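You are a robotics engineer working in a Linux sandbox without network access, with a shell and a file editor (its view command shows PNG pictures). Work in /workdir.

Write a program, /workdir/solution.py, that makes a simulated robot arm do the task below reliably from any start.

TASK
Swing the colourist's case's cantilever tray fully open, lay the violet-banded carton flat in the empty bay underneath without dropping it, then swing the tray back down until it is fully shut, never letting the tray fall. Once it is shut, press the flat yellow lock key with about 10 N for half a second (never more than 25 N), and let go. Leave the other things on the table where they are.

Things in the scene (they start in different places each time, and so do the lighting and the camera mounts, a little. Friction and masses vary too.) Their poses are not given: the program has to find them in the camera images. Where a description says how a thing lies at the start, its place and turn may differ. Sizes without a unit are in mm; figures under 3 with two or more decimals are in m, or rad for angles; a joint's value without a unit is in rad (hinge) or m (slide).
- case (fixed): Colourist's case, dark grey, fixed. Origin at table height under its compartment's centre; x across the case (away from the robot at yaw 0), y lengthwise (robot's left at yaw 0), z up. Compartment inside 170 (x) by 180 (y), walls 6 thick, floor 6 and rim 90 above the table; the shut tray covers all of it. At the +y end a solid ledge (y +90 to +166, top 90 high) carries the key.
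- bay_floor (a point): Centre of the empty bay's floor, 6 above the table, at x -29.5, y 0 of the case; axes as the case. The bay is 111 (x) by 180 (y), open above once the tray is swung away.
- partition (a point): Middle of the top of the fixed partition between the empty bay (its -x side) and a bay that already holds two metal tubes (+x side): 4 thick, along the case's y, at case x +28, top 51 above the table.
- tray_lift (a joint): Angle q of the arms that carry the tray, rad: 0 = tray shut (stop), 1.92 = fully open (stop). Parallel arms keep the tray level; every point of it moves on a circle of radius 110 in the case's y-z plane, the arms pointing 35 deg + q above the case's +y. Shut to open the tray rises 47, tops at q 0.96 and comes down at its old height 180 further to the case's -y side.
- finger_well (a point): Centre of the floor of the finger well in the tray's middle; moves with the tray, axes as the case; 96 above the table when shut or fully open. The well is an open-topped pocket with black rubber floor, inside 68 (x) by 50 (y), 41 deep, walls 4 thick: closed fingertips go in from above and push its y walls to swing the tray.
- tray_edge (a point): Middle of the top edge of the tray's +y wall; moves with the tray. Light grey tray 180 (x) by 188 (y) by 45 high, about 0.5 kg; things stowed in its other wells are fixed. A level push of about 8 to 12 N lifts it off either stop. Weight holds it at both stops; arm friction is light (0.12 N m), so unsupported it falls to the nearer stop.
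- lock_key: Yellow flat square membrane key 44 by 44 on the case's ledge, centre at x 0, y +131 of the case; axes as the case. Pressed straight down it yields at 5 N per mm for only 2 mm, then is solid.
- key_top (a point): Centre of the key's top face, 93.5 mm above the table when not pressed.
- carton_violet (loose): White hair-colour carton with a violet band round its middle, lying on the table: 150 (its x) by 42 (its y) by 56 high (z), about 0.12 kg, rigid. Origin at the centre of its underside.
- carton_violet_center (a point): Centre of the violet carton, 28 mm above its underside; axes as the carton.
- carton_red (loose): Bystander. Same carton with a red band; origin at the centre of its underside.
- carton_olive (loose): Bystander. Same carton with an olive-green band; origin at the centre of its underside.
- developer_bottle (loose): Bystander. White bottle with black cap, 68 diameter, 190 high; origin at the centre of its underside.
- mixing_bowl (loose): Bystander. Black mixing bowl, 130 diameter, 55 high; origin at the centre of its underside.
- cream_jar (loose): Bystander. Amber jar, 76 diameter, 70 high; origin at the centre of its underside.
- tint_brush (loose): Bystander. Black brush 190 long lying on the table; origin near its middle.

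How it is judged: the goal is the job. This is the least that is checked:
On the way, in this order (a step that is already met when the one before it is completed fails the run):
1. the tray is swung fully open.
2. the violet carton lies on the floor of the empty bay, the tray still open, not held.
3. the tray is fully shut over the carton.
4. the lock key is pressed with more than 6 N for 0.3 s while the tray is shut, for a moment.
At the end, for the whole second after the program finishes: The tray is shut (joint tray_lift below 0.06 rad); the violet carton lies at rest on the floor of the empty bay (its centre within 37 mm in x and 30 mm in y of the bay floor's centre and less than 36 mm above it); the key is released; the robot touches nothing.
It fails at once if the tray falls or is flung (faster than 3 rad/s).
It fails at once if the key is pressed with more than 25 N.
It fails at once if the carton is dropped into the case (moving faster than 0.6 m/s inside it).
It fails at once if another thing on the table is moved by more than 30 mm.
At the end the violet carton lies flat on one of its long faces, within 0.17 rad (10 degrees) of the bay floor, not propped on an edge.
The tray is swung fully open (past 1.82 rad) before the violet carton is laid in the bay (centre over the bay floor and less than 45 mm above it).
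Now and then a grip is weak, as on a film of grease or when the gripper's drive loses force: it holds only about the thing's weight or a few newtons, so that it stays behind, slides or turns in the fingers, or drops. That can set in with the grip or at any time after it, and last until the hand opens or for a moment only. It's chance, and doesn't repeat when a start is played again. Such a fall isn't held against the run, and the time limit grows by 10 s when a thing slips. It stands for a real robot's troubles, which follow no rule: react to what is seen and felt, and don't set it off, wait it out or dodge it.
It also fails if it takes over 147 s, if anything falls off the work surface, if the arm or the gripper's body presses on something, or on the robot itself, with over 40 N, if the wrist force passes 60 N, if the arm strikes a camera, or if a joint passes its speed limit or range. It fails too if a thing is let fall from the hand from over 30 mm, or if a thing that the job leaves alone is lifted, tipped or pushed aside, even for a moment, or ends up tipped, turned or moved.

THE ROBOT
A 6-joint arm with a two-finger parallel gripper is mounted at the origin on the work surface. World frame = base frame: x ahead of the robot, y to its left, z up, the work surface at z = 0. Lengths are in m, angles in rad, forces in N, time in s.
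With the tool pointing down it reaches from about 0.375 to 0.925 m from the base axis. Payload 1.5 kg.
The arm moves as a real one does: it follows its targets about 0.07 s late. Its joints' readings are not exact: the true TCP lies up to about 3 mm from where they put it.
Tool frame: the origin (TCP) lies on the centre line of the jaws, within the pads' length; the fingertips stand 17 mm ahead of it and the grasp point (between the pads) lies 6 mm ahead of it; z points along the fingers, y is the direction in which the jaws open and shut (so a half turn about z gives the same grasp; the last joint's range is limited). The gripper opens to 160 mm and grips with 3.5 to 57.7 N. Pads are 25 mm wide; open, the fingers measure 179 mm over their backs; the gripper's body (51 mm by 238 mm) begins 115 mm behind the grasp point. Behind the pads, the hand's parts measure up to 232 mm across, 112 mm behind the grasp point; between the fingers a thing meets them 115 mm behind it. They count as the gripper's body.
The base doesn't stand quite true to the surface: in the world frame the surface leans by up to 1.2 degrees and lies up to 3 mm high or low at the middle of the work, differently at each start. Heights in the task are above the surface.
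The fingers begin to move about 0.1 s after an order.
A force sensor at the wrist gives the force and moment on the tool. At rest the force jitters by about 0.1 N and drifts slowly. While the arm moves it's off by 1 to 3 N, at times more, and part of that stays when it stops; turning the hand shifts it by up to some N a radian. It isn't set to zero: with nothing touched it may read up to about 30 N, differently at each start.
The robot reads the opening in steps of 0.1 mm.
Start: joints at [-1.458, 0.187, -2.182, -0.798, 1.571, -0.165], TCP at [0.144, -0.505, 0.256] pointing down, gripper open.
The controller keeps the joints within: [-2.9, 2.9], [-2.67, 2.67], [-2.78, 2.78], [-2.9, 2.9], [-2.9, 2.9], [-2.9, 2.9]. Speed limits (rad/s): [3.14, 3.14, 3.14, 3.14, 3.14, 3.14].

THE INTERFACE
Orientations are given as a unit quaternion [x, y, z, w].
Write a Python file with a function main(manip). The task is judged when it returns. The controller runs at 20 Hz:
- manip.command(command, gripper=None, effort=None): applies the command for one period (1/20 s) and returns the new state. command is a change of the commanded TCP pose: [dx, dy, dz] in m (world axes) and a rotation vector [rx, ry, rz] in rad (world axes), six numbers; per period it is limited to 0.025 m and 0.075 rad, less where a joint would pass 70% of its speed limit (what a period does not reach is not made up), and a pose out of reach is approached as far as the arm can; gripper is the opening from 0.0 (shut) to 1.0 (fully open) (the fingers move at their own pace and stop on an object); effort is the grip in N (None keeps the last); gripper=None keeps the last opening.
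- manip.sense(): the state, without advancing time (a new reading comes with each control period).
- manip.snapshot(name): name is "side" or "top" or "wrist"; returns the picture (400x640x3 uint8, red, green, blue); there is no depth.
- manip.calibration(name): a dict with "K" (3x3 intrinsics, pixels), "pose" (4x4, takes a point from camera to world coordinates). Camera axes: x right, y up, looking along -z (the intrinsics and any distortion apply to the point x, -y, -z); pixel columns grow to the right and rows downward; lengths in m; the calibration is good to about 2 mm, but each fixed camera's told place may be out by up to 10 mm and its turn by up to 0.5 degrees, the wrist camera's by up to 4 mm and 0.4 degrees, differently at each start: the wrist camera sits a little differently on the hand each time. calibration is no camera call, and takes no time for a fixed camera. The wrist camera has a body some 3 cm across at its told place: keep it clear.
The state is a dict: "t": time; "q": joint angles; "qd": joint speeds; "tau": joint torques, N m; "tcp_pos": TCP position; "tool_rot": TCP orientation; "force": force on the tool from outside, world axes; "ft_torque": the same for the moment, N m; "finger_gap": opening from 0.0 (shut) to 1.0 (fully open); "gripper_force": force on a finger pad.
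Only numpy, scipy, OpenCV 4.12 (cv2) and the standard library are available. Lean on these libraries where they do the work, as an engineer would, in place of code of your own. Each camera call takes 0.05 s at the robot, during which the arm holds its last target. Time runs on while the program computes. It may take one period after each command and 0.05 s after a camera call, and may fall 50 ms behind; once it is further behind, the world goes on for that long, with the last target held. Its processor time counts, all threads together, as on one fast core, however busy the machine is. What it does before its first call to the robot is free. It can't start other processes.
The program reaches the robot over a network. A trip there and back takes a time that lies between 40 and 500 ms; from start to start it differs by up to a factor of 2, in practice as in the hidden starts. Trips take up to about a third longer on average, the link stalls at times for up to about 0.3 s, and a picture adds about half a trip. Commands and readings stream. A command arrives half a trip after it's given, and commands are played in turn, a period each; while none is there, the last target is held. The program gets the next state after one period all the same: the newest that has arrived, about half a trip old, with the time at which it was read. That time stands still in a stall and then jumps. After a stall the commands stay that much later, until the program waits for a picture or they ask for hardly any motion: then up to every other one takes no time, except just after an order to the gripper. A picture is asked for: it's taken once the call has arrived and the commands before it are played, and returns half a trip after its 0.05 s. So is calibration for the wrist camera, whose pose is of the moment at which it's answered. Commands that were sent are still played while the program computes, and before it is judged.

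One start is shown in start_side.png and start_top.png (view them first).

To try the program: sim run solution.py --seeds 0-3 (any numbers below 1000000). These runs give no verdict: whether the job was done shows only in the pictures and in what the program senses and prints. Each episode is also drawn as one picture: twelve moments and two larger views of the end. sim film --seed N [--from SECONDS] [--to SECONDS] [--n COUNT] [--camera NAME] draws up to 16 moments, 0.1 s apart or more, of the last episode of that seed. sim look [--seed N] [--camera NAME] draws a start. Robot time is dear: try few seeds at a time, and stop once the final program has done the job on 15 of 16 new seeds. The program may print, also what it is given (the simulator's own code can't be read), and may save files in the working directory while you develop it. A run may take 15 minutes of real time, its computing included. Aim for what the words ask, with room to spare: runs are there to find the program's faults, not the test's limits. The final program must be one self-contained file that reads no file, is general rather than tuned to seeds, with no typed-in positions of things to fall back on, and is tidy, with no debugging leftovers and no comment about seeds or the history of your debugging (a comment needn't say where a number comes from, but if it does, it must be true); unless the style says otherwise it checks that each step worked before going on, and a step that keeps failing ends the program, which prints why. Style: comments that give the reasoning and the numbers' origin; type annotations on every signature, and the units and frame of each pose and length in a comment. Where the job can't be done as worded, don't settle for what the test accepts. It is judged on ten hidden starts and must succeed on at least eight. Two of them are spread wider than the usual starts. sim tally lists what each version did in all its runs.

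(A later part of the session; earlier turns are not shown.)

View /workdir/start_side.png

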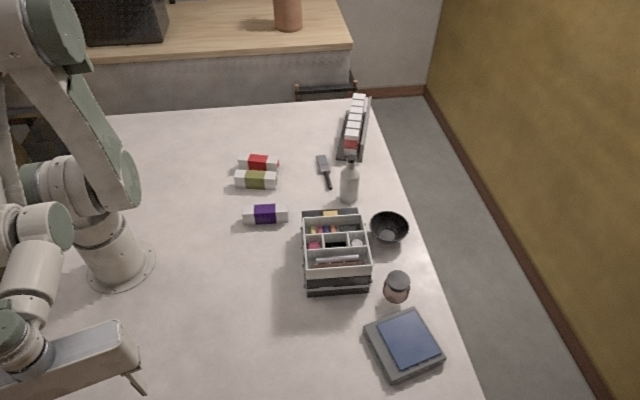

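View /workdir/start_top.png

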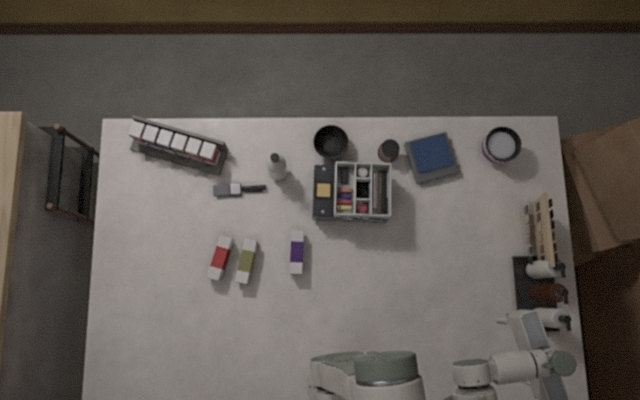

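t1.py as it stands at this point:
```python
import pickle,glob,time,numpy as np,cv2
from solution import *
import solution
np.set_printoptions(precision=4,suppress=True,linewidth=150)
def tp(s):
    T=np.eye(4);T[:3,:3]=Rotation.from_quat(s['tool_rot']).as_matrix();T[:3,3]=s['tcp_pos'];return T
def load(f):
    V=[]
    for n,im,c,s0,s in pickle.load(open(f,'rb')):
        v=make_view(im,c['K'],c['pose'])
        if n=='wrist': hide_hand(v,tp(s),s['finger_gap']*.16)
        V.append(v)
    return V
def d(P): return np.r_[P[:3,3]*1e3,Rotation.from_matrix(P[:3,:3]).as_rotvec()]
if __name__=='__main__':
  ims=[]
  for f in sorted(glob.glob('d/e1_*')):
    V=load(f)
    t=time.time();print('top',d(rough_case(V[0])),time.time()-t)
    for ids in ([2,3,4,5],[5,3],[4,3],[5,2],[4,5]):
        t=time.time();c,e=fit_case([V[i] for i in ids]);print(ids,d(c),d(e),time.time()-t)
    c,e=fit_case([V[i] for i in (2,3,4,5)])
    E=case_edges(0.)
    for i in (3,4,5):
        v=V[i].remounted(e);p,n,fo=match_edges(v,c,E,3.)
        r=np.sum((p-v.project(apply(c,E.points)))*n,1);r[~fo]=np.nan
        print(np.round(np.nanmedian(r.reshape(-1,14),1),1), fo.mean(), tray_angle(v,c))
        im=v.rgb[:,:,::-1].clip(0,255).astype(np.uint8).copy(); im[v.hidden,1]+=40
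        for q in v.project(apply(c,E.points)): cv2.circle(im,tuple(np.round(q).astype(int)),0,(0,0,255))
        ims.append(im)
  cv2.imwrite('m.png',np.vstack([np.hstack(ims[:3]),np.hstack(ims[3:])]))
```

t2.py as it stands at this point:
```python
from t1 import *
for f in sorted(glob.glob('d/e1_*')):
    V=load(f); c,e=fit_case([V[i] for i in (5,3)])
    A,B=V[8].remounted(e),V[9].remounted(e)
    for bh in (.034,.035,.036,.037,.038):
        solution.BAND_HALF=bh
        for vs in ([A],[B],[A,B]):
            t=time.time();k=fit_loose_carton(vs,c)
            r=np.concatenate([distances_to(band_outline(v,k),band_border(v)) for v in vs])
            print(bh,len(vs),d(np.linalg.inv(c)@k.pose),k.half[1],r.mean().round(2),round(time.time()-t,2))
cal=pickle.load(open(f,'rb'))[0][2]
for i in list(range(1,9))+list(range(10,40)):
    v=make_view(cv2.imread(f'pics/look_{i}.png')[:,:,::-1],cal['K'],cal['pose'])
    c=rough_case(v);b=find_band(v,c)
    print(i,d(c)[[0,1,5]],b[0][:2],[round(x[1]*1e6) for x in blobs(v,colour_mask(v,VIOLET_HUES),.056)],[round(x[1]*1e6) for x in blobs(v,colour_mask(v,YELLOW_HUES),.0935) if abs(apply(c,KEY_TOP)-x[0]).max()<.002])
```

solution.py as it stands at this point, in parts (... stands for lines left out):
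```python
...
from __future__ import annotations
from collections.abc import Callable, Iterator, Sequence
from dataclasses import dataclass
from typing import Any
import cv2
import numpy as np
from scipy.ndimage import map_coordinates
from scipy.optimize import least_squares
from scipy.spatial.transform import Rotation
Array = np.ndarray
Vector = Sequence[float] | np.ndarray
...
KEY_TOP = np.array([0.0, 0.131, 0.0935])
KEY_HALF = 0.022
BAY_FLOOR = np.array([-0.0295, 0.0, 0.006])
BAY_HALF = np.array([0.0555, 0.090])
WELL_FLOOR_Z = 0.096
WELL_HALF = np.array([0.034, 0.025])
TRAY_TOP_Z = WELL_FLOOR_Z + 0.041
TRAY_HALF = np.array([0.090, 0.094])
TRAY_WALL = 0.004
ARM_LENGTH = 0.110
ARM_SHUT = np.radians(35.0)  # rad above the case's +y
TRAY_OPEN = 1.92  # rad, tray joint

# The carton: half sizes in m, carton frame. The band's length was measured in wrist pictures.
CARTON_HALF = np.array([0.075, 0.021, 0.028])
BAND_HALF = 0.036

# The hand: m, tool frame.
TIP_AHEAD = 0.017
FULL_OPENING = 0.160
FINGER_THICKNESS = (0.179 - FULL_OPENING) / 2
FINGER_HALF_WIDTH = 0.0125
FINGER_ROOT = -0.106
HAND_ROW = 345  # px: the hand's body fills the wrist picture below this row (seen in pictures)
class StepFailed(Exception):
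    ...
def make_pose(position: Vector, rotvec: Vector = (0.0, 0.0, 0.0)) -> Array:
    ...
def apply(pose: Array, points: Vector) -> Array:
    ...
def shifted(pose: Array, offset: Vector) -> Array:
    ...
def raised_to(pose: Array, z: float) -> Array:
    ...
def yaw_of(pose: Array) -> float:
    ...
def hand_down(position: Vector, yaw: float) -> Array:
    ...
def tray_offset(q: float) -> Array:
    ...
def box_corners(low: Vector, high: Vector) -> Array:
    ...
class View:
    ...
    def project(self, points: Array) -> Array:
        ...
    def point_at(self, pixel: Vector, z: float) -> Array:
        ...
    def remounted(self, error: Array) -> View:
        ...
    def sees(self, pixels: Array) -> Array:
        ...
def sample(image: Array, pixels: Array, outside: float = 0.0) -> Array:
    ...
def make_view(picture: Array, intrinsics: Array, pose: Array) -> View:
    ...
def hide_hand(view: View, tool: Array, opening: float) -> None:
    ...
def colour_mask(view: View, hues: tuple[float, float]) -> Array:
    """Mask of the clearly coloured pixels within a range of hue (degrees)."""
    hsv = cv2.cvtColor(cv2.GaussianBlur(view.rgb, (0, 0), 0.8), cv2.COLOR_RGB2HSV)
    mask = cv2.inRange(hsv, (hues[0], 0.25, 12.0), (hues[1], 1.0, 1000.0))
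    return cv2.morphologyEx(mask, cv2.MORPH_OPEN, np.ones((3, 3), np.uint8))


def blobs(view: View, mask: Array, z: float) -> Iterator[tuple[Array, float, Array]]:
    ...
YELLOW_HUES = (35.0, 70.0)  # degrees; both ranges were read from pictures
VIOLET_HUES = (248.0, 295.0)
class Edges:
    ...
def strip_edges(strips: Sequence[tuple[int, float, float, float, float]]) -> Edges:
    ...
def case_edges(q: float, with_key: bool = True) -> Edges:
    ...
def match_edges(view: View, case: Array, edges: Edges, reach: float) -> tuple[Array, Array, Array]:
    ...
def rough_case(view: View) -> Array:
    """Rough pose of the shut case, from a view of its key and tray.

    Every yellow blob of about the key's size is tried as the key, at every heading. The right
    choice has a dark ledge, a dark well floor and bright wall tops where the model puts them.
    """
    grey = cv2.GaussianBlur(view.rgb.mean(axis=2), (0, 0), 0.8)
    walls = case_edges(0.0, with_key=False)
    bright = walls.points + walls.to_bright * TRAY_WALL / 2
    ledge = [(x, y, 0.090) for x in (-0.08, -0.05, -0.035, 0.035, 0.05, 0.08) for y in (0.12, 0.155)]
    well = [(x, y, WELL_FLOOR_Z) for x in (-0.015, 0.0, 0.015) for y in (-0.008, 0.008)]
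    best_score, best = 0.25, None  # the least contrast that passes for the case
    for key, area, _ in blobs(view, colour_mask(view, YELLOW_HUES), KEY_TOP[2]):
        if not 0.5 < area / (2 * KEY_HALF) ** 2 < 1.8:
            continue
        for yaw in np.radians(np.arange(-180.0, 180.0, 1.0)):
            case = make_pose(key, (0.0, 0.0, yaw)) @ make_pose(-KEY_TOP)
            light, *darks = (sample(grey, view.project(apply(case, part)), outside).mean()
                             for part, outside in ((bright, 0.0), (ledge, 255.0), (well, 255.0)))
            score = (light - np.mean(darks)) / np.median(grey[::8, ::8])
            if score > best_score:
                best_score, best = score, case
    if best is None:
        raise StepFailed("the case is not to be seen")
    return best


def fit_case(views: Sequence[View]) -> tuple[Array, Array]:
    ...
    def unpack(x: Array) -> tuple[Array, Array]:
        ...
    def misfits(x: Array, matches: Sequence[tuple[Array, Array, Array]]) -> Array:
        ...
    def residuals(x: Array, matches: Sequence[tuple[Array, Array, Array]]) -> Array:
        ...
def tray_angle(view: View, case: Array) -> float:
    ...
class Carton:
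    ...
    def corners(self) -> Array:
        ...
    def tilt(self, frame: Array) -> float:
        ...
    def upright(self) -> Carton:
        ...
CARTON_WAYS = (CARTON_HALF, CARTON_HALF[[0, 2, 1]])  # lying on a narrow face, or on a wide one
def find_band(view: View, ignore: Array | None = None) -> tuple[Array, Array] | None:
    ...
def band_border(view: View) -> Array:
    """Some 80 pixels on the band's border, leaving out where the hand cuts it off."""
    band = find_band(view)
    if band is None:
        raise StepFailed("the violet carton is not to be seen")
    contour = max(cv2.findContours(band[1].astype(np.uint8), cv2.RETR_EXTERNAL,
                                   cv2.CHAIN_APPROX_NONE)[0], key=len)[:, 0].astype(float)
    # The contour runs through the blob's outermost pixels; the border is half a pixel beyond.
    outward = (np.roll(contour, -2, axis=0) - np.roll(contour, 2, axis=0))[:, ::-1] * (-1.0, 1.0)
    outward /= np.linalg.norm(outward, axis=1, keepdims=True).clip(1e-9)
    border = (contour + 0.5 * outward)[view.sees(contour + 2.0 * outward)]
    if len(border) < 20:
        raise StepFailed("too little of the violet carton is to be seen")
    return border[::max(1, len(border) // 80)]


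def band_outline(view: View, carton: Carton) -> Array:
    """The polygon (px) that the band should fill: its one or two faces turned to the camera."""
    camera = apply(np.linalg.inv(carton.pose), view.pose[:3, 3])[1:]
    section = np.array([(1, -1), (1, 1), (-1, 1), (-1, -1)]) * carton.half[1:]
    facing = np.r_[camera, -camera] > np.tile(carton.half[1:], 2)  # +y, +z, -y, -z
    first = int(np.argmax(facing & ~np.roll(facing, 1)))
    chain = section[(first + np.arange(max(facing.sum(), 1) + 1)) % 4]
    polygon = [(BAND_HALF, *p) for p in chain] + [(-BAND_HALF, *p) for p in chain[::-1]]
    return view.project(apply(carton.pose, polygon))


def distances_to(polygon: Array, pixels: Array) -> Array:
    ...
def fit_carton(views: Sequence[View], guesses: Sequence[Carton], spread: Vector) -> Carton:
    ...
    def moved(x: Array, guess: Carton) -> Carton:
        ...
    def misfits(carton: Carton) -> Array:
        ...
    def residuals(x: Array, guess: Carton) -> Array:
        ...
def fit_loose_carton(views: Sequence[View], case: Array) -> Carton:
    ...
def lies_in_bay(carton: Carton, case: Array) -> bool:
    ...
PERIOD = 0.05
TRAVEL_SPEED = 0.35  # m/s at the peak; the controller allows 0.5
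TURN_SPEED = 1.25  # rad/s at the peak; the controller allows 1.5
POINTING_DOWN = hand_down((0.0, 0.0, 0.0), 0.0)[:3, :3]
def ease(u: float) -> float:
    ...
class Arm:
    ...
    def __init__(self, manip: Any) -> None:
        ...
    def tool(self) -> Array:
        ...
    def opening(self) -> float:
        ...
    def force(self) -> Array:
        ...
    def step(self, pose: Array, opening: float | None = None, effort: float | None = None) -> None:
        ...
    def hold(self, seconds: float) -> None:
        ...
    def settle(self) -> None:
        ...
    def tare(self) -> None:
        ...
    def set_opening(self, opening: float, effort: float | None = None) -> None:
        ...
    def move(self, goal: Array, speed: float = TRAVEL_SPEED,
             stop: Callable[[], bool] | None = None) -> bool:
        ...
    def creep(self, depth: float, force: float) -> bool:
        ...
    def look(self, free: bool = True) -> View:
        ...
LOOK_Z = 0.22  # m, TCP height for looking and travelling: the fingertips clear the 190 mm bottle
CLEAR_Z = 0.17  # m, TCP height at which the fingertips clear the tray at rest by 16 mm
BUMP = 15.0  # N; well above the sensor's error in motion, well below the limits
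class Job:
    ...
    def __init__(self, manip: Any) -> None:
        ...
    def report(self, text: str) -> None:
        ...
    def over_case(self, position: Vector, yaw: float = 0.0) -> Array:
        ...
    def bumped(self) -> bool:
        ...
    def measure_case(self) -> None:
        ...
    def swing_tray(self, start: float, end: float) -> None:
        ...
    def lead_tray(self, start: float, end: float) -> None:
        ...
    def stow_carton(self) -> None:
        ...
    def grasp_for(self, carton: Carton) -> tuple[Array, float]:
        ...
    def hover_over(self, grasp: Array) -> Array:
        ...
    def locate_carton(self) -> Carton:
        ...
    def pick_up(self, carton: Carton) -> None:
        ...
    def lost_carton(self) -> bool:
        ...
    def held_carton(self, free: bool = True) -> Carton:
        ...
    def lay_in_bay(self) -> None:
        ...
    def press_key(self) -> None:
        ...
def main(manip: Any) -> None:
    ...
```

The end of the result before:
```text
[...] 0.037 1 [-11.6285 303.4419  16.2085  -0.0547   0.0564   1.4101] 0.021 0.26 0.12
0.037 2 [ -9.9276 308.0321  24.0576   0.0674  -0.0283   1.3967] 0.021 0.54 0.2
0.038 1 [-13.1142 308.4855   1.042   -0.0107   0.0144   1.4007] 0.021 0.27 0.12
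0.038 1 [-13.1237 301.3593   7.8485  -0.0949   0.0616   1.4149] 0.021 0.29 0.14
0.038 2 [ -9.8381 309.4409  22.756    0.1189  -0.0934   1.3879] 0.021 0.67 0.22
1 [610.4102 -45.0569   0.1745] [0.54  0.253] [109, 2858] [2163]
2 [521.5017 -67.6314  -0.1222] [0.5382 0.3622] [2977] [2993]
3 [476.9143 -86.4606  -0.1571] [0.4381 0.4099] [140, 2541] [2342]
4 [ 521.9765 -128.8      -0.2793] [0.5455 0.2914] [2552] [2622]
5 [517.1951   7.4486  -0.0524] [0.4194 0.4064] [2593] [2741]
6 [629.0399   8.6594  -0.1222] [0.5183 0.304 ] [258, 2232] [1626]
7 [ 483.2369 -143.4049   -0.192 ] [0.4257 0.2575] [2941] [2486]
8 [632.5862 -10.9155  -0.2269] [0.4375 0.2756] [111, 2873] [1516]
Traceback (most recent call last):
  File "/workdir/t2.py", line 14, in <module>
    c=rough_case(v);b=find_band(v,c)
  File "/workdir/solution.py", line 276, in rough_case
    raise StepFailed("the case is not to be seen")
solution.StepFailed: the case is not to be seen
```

```bash
cd /workdir; sed -i 's/^BAND_HALF = 0.036/BAND_HALF = 0.0353/' solution.py; cat > t3.py <<'E'
from t1 import *
ims=[]
for f in sorted(glob.glob('d/e1_*')):
    V=load(f); c,e=fit_case([V[i] for i in (5,3)])
    A,B=V[8].remounted(e),V[9].remounted(e)
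    k=fit_loose_carton([A,B],c);print(d(np.linalg.inv(c)@k.pose),k.tilt(c))
    for v in (A,B):
        b=band_border(v);o=(b.mean(0)-60).astype(int)
        im=cv2.resize(v.rgb[o[1]:o[1]+120,o[0]:o[0]+120,::-1].clip(0,255).astype(np.uint8),None,fx=6,fy=6,interpolation=cv2.INTER_NEAREST)
        cv2.polylines(im,[((band_outline(v,k)-o+.5)*6).astype(np.int32)],True,(0,255,0))
        for q in b: cv2.circle(im,tuple(((q-o+.5)*6).astype(int)),2,(0,0,255),-1)
        ims.append(im)
cv2.imwrite('m.png',np.vstack([np.hstack(ims[:2]),np.hstack(ims[2:])]))
cal=pickle.load(open(f,'rb'))[0][2]
for i in list(range(1,9))+list(range(10,40)):
    v=make_view(cv2.imread(f'pics/look_{i}.png')[:,:,::-1],cal['K'],cal['pose'])
    try: c=rough_case(v)
    except StepFailed: c=np.eye(4); print('FAIL',[(x[0],round(x[1]*1e6)) for x in blobs(v,colour_mask(v,YELLOW_HUES),.0935) if x[1]>3e-4])
    b=find_band(v,c)
    hsv=cv2.cvtColor(cv2.GaussianBlur(v.rgb,(0,0),1),cv2.COLOR_RGB2HSV);u=v.project(apply(c,KEY_TOP)).astype(int);w=v.project(b[0]).astype(int)
    print(i,d(c)[[0,1,5]].round(2),b[0][:2],[round(x[1]*1e6) for x in blobs(v,colour_mask(v,VIOLET_HUES),.056)],[round(x[1]*1e6) for x in blobs(v,colour_mask(v,YELLOW_HUES),.0935) if abs(apply(c,KEY_TOP)-x[0]).max()<.002],hsv[min(u[1],399),u[0]].round(2),hsv[w[1],w[0]].round(2))
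E
python3 t3.py
```

View /workdir/m.png

```text
[-30.6936 430.2842  33.3672   0.0642   0.0596   2.0332] 0.07329422549823113
[ -9.6389 305.927   29.2101  -0.009    0.0828   1.4051] 0.07658940288144238
1 [610.41 -45.06   0.17] [0.54  0.253] [109, 2858] [2163] [ 55.09   0.34 159.15] [266.98   0.48  99.84]
2 [521.5  -67.63  -0.12] [0.5382 0.3622] [2977] [2993] [ 45.92   0.39 144.01] [266.46   0.43  95.31]
3 [476.91 -86.46  -0.16] [0.4381 0.4099] [140, 2541] [2342] [ 42.7    0.36 147.07] [264.65   0.45  95.85]
4 [ 521.98 -128.8    -0.28] [0.5455 0.2914] [2552] [2622] [ 48.71   0.37 111.07] [265.62   0.47 101.96]
5 [517.2    7.45  -0.05] [0.4194 0.4064] [2593] [2741] [ 44.14   0.37 149.15] [265.69   0.47  97.84]
6 [629.04   8.66  -0.12] [0.5183 0.304 ] [258, 2232] [1626] [ 49.2    0.33 155.48] [264.58   0.35 108.26]
7 [ 483.24 -143.4    -0.19] [0.4257 0.2575] [2941] [2486] [ 48.42   0.36 143.32] [266.34   0.5   84.86]
8 [632.59 -10.92  -0.23] [0.4375 0.2756] [111, 2873] [1516] [ 51.94   0.34 122.84] [265.24   0.51  95.98]
FAIL [(array([0.5817, 0.0369, 0.0935]), 928)]
10 [0. 0. 0.] [0.462  0.2693] [2316] [] [ 55.13   0.01 157.57] [263.68   0.36 108.4 ]
11 [487.26  -2.39  -0.26] [0.3935 0.3587] [105, 105, 2660] [2068] [ 55.63   0.33 127.47] [266.87   0.51  97.95]
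12 [615.97  10.43  -0.1 ] [0.4175 0.1524] [612, 2794] [2739] [ 49.97   0.39 109.73] [267.86   0.5   88.21]
13 [470.34 -33.99  -0.12] [0.4442 0.2901] [2325] [1874] [ 47.18   0.34 143.16] [264.94   0.37  94.75]
14 [ 509.75 -159.42   -0.17] [0.4576 0.1423] [141, 141, 2798] [2575] [ 44.71   0.36 141.47] [267.13   0.5   81.82]
15 [ 574.98 -114.67   -0.24] [0.4886 0.4261] [2011] [1158] [ 52.4    0.31 142.84] [266.17   0.35  84.31]
16 [553.39 -81.11  -0.16] [0.5118 0.1934] [143, 2651] [2164] [ 51.1    0.32 141.68] [266.14   0.5   89.98]
17 [540.01 -27.41  -0.17] [0.3876 0.407 ] [1725] [2236] [ 47.28   0.36 145.92] [264.46   0.28 106.51]
Traceback (most recent call last):
  File "/workdir/t3.py", line 20, in <module>
    hsv=cv2.cvtColor(cv2.GaussianBlur(v.rgb,(0,0),1),cv2.COLOR_RGB2HSV);u=v.project(apply(c,KEY_TOP)).astype(int);w=v.project(b[0]).astype(int)
                                                                                                                              ~^^^
TypeError: 'NoneType' object is not subscriptable
```

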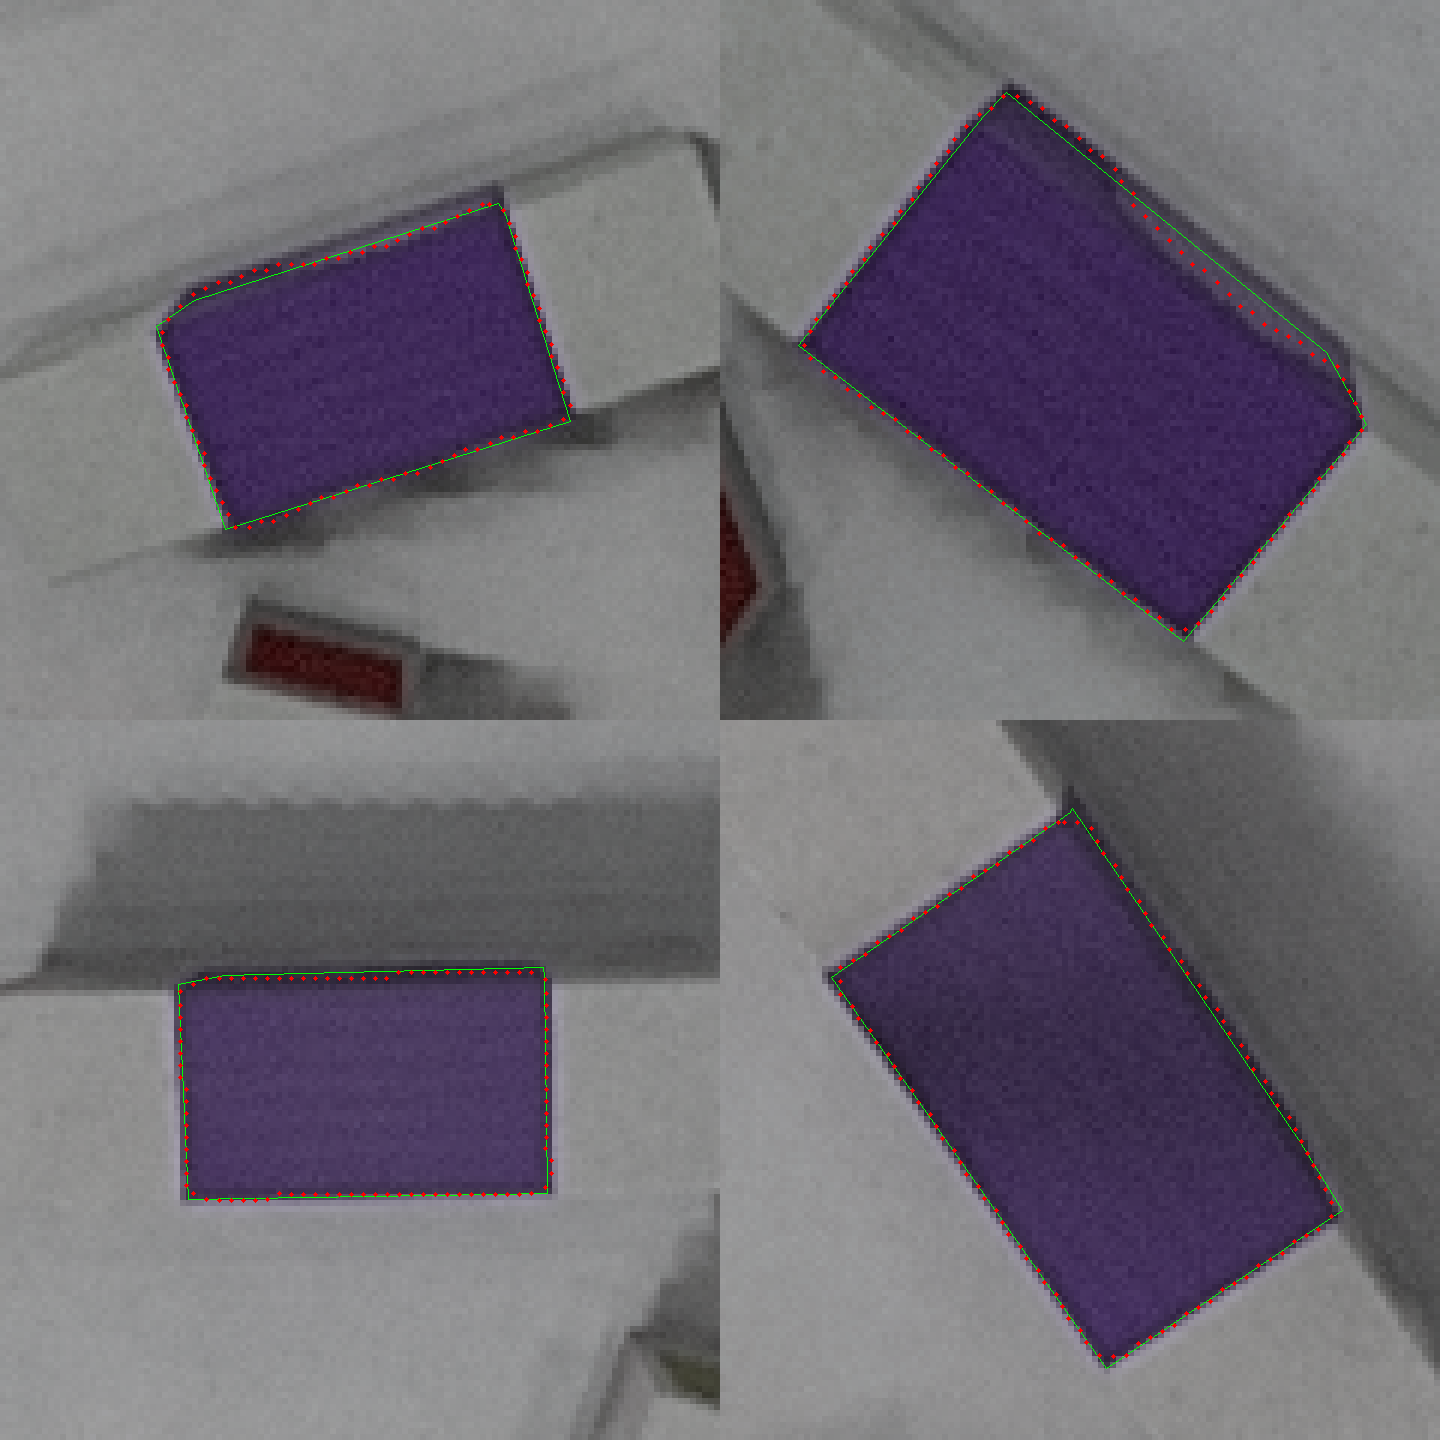

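```bash
cd /workdir; python3 - <<'E'
s=open('solution.py').read()
a=s.index('    hsv = cv2.cvtColor(cv2.GaussianBlur(view.rgb');b=s.index('    return cv2.morphologyEx')
s=s[:a]+'''    hue, saturation, value = cv2.split(
        cv2.cvtColor(cv2.GaussianBlur(view.rgb, (0, 0), 1.0), cv2.COLOR_RGB2HSV))
    # Glare bleaches colours, so little saturation is asked; the last term rejects noise in the dark.
    mask = ((hues[0] < hue) & (hue < hues[1]) & (saturation > 0.13)
            & (saturation * value > 7.0)).astype(np.uint8)
'''+s[b:]
s=s.replace("if not 0.5 < area / (2 * KEY_HALF) ** 2 < 1.8:","if not 0.4 < area / (2 * KEY_HALF) ** 2 < 3.0:  # blur spreads the colour")
a=s.index("    # The contour runs through");b=s.index("def band_outline")
s=s[:a]+'''    outward = (np.roll(contour, -3, axis=0) - np.roll(contour, 3, axis=0))[:, ::-1] * (-1.0, 1.0)
    outward /= np.linalg.norm(outward, axis=1, keepdims=True).clip(1e-9)
    usable = np.flatnonzero(view.sees(contour + 3.0 * outward))
    if len(usable) < 20:
        raise StepFailed("too little of the violet carton is to be seen")
    usable = usable[::max(1, len(usable) // 80)]
    # Colour bleeds by a pixel or two, so each point moves to the sharpest step near the contour.
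    lines = contour[usable, None] + np.arange(-3.5, 3.0, 0.25)[:, None] * outward[usable, None]
    values = [sample(channel, lines) for channel in cv2.split(cv2.GaussianBlur(view.rgb, (0, 0), 0.7))]
    sharpest = np.linalg.norm(np.gradient(values, axis=2), axis=0).argmax(axis=1)
    return lines[np.arange(len(lines)), sharpest]


'''+s[b:]
s=s.replace("BAND_HALF = 0.0353","BAND_HALF = 0.035")
open('solution.py','w').write(s)
E
python3 t3.py; python3 t2.py | head -30
```

```text
[-28.71   430.9854  35.9137   0.011    0.0184   2.0509] 0.01785531186163142
[ -8.3819 306.859   33.8351  -0.0183   0.0541   1.406 ] 0.052541587079041184
1 [609.7  -45.48   0.17] [0.5402 0.2532] [728, 3874] [3709] [ 55.09   0.34 159.15] [266.95   0.47  99.5 ]
2 [521.31 -65.88  -0.12] [0.5386 0.3625] [3863, 473] [3724] [ 46.01   0.39 144.41] [266.46   0.43  95.31]
3 [475.7  -85.79  -0.17] [0.4374 0.4096] [291, 3476] [3548] [ 42.7    0.36 147.07] [264.65   0.45  95.85]
4 [ 522.6  -128.12   -0.28] [0.5455 0.2915] [3403] [3486] [ 48.71   0.37 111.07] [265.62   0.47 101.96]
5 [517.3    7.88  -0.05] [0.4191 0.4057] [3523] [3754] [ 44.14   0.37 149.15] [265.69   0.47  97.84]
6 [629.05   9.63  -0.12] [0.5186 0.3043] [738, 3443] [3395] [ 49.2    0.33 155.48] [264.58   0.35 108.26]
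7 [ 481.28 -142.46   -0.21] [0.4259 0.2575] [280, 105, 3780] [3673] [ 48.36   0.36 143.91] [266.34   0.5   84.86]
8 [634.5   -3.63  -0.24] [0.437  0.2758] [222, 3934] [3455] [ 51.97   0.3  146.93] [265.24   0.51  95.98]
10 [552.74 -90.86  -0.23] [0.4624 0.2692] [683, 3364] [3458] [ 57.57   0.31 153.76] [263.68   0.36 108.4 ]
11 [488.69  -2.15  -0.26] [0.3933 0.3582] [857, 3603] [3535] [ 55.63   0.33 127.47] [266.87   0.51  97.95]
12 [616.65  12.73  -0.1 ] [0.4183 0.1533] [881, 3733] [3637] [ 49.88   0.38 118.27] [267.81   0.5   87.99]
13 [470.91 -33.47  -0.12] [0.4438 0.2895] [3319, 105] [3411] [ 47.18   0.34 143.16] [264.94   0.37  94.75]
14 [ 510.89 -157.99   -0.17] [0.4579 0.1419] [861, 3576] [3682] [ 44.76   0.37 141.39] [267.13   0.5   81.82]
15 [ 574.36 -112.68   -0.24] [0.4881 0.4261] [713, 3127] [3404] [ 52.36   0.31 143.21] [266.17   0.35  84.31]
16 [554.88 -77.25  -0.16] [0.5118 0.1932] [215, 3527] [3484] [ 51.06   0.33 147.64] [266.14   0.5   89.98]
17 [540.13 -26.79  -0.17] [0.3864 0.4065] [465, 3187] [3585] [ 47.28   0.36 145.92] [264.46   0.28 106.51]
0.034 1 [-24.8149 430.0578  52.2682   0.0272   0.042    2.0548] 0.021 0.7 0.14
0.034 1 [-27.2599 433.047   45.7038   0.037    0.0648   2.052 ] 0.021 0.27 0.17
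0.034 2 [-27.864  431.5507  40.3859   0.0162   0.0372   2.0507] 0.021 0.89 0.25
0.035 1 [-26.882  430.2461  42.0943   0.0124   0.0148   2.0551] 0.021 0.68 0.13
0.035 1 [-28.5703 431.6472  38.2631   0.0229   0.0349   2.0522] 0.021 0.23 0.14
0.035 2 [-28.71   430.9854  35.9137   0.011    0.0184   2.0509] 0.021 0.67 0.25
0.036 1 [-28.8065 430.4313  32.3179  -0.0019  -0.0085   2.0529] 0.021 0.67 0.14
0.036 1 [-29.8151 430.2018  30.951    0.0058   0.0068   2.0532] 0.021 0.18 0.13
0.036 2 [-29.6314 430.4843  31.3162   0.0112  -0.0043   2.0495] 0.021 0.5 0.24
0.037 1 [-30.7597 430.638   22.526   -0.0154  -0.0334   2.0509] 0.021 0.68 0.14
0.037 1 [-30.9946 428.7943  23.9069  -0.0109  -0.0198   2.0548] 0.021 0.17 0.13
0.037 2 [-30.501  429.844   26.628    0.0005  -0.0213   2.0489] 0.021 0.64 0.25
0.038 1 [-32.8029 430.9674  12.7327  -0.0236  -0.0629   2.0495] 0.021 0.7 0.13
0.038 1 [-32.1873 427.3946  16.874   -0.0274  -0.0481   2.0551] 0.021 0.2 0.13
0.038 2 [-31.4281 429.3589  22.0716   0.0001  -0.0459   2.0476] 0.021 0.87 0.29
0.034 1 [ -6.069  306.6748  50.847    0.0614   0.0333   1.4055] 0.021 0.4 0.14
0.034 1 [ -6.5693 309.3707  44.4652   0.0179   0.061    1.4003] 0.021 0.24 0.13
0.034 2 [ -7.7429 307.0938  38.3406  -0.0153   0.0722   1.4063] 0.021 0.69 0.26
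0.035 1 [ -7.3398 307.0564  40.5597   0.0396   0.021    1.406 ] 0.021 0.39 0.13
0.035 1 [ -7.7038 308.3943  37.317    0.0082   0.0364   1.3999] 0.021 0.19 0.13
0.035 2 [ -8.3819 306.859   33.8351  -0.0183   0.0541   1.406 ] 0.021 0.47 0.22
0.036 1 [ -8.5818 307.3981  30.5343   0.0167   0.0102   1.4069] 0.021 0.37 0.12
0.036 1 [ -8.8631 307.2583  30.0556  -0.0061   0.0157   1.4018] 0.021 0.14 0.13
0.036 2 [ -8.8342 307.2409  29.8369  -0.0012   0.0152   1.4036] 0.021 0.29 0.22
0.037 1 [ -9.7425 307.8491  20.8902  -0.0017  -0.004    1.4061] 0.021 0.37 0.12
0.037 1 [ -9.6962 306.6864  24.1773  -0.0054  -0.014    1.4022] 0.021 0.14 0.12
0.037 2 [ -9.0261 308.1706  26.9568   0.0313  -0.0368   1.3988] 0.021 0.37 0.21
0.038 1 [-10.92   308.5469  11.0402  -0.0142  -0.0275   1.4061] 0.021 0.4 0.12
0.038 1 [-11.3377 304.3399  14.9986  -0.0515  -0.0079   1.4068] 0.021 0.19 0.13
0.038 2 [ -9.0073 309.3649  25.1734   0.0771  -0.0976   1.3924] 0.021 0.51 0.22
Traceback (most recent call last):
  File "/workdir/t3.py", line 20, in <module>
    hsv=cv2.cvtColor(cv2.GaussianBlur(v.rgb,(0,0),1),cv2.COLOR_RGB2HSV);u=v.project(apply(c,KEY_TOP)).astype(int);w=v.project(b[0]).astype(int)
                                                                                                                              ~^^^
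TypeError: 'NoneType' object is not subscriptable
Traceback (most recent call last):
  File "/workdir/t2.py", line 15, in <module>
    print(i,d(c)[[0,1,5]],b[0][:2],[round(x[1]*1e6) for x in blobs(v,colour_mask(v,VIOLET_HUES),.056)],[round(x[1]*1e6) for x in blobs(v,colour_mask(v,YELLOW_HUES),.0935) if abs(apply(c,KEY_TOP)-x[0]).max()<.002])
                          ~^^^
TypeError: 'NoneType' object is not subscriptable
```

```bash
cd /workdir; sed -i 's/^BAND_HALF = 0.035/BAND_HALF = 0.0362/' solution.py; cat > t4.py <<'E'
from t1 import *
cal=pickle.load(open('d/e1_5863.pk','rb'))[0][2]
for i in range(18,40):
    raw=cv2.imread(f'pics/look_{i}.png')[:,:,::-1]
    v=make_view(raw,cal['K'],cal['pose'])
    c=rough_case(v);b=find_band(v,c)
    hsv=cv2.cvtColor(cv2.GaussianBlur(v.rgb,(0,0),1),cv2.COLOR_RGB2HSV);u=v.project(apply(c,KEY_TOP)).astype(int);w=v.project(b[0]).astype(int) if b else (303,252)
    print(i,d(c)[[0,1,5]].round(2),b and b[0][:2],[round(x[1]*1e6) for x in blobs(v,colour_mask(v,VIOLET_HUES),.056)],hsv[min(u[1],399),u[0]].round(2),hsv[w[1],w[0]].round(2),hsv[300,200].round(2))
E
python3 t4.py
```

```text
18 [442.49 149.1   -2.79] None [3457] [ 54.45   0.32 149.99] [262.98   0.48 110.01] [141.72   0.01 167.58]
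19 [535.66 -20.91   0.17] [0.4469 0.2558] [3183] [ 45.52   0.33 138.03] [262.78   0.38  91.09] [218.99   0.   126.65]
20 [ 562.08 -181.07   -0.03] [0.5158 0.2811] [886, 3854] [ 46.79   0.35 163.58] [265.66   0.52  92.9 ] [ 68.01   0.01 131.48]
21 [603.34 -51.02  -0.07] [0.3575 0.3468] [718, 3300] [ 41.24   0.32 153.78] [264.29   0.33  99.81] [228.64   0.01 143.48]
22 [505.81 -63.6    0.07] [0.5809 0.3656] [4344, 175, 175] [ 45.43   0.36 141.59] [265.46   0.49  92.98] [262.61   0.01 135.49]
23 [504.2  -39.37  -0.07] [0.406  0.2861] [316, 3709] [ 47.05   0.34 143.91] [265.89   0.51  84.29] [349.4    0.01 120.9 ]
24 [601.91 -15.33  -0.16] [0.4272 0.2555] [427, 109, 3621] [ 49.66   0.33 148.08] [265.4    0.45  94.74] [159.12   0.   145.06]
25 [ 546.8  -169.46   -0.05] [0.3543 0.3609] [107, 3173] [ 45.21   0.33 153.13] [264.79   0.34  96.16] [ 85.45   0.01 130.47]
26 [591.12 -80.11   0.02] [0.4815 0.335 ] [883, 3165] [ 57.41   0.33 157.11] [265.34   0.39 105.06] [206.01   0.01 159.22]
27 [ 587.91 -171.13   -0.12] [0.4261 0.3462] [896, 3748] [ 50.35   0.34 152.62] [267.02   0.5   85.18] [313.8    0.01 134.49]
28 [ 402.17 -138.58   -0.23] [0.579  0.1379] [3597, 102] [ 39.63   0.37 140.64] [265.09   0.47  95.38] [ 99.4    0.01 122.1 ]
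29 [ 475.01 -196.13   -0.14] [0.5115 0.2306] [3445, 279] [ 51.85   0.37 134.82] [266.2    0.42  90.06] [169.5    0.01 142.16]
30 [ 538.85 -146.      0.02] [0.5723 0.3383] [3085, 332, 213] [ 53.22   0.32 140.87] [266.02   0.4   84.47] [155.55   0.   124.52]
31 [ 524.11 -103.51   -0.07] [0.341  0.4092] [887, 4041] [ 43.92   0.37 148.65] [266.81   0.48 108.16] [186.79   0.01 154.04]
32 [ 553.23 -142.16   -0.09] [0.5961 0.3863] [3867, 418] [ 48.28   0.39 140.82] [266.42   0.4   96.35] [157.1    0.   151.07]
33 [ 561.68 -175.67   -0.24] [0.596  0.3314] [4037, 108, 252] [ 50.46   0.34 152.61] [264.89   0.49 103.8 ] [200.88   0.01 158.68]
34 [468.89 -98.02   0.05] [0.3638 0.3569] [706, 3352] [ 45.51   0.32 136.24] [265.93   0.32  87.29] [141.94   0.01 124.19]
35 [530.71 -86.73   0.14] [0.3903 0.3155] [649, 3144] [ 47.38   0.32 111.66] [264.89   0.31 109.4 ] [204.49   0.01 157.48]
36 [ 398.21 -183.22   -0.07] [0.4545 0.3602] [3263, 802] [ 50.85   0.34 139.47] [266.28   0.38  88.77] [303.36   0.   133.68]
37 [501.85 -23.09   0.07] [0.5049 0.2416] [3909, 479] [ 54.44   0.33 148.53] [265.19   0.46  98.95] [204.46   0.01 154.12]
38 [470.38 -71.91   0.  ] [0.5444 0.18  ] [3315, 324] [ 52.73   0.32 134.15] [264.46   0.4   86.48] [ 69.37   0.01 125.68]
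39 [498.82 -54.22   0.02] [0.441  0.4697] [105, 3655] [ 43.95   0.36 135.99] [265.33   0.51  81.37] [191.03   0.   126.52]
```

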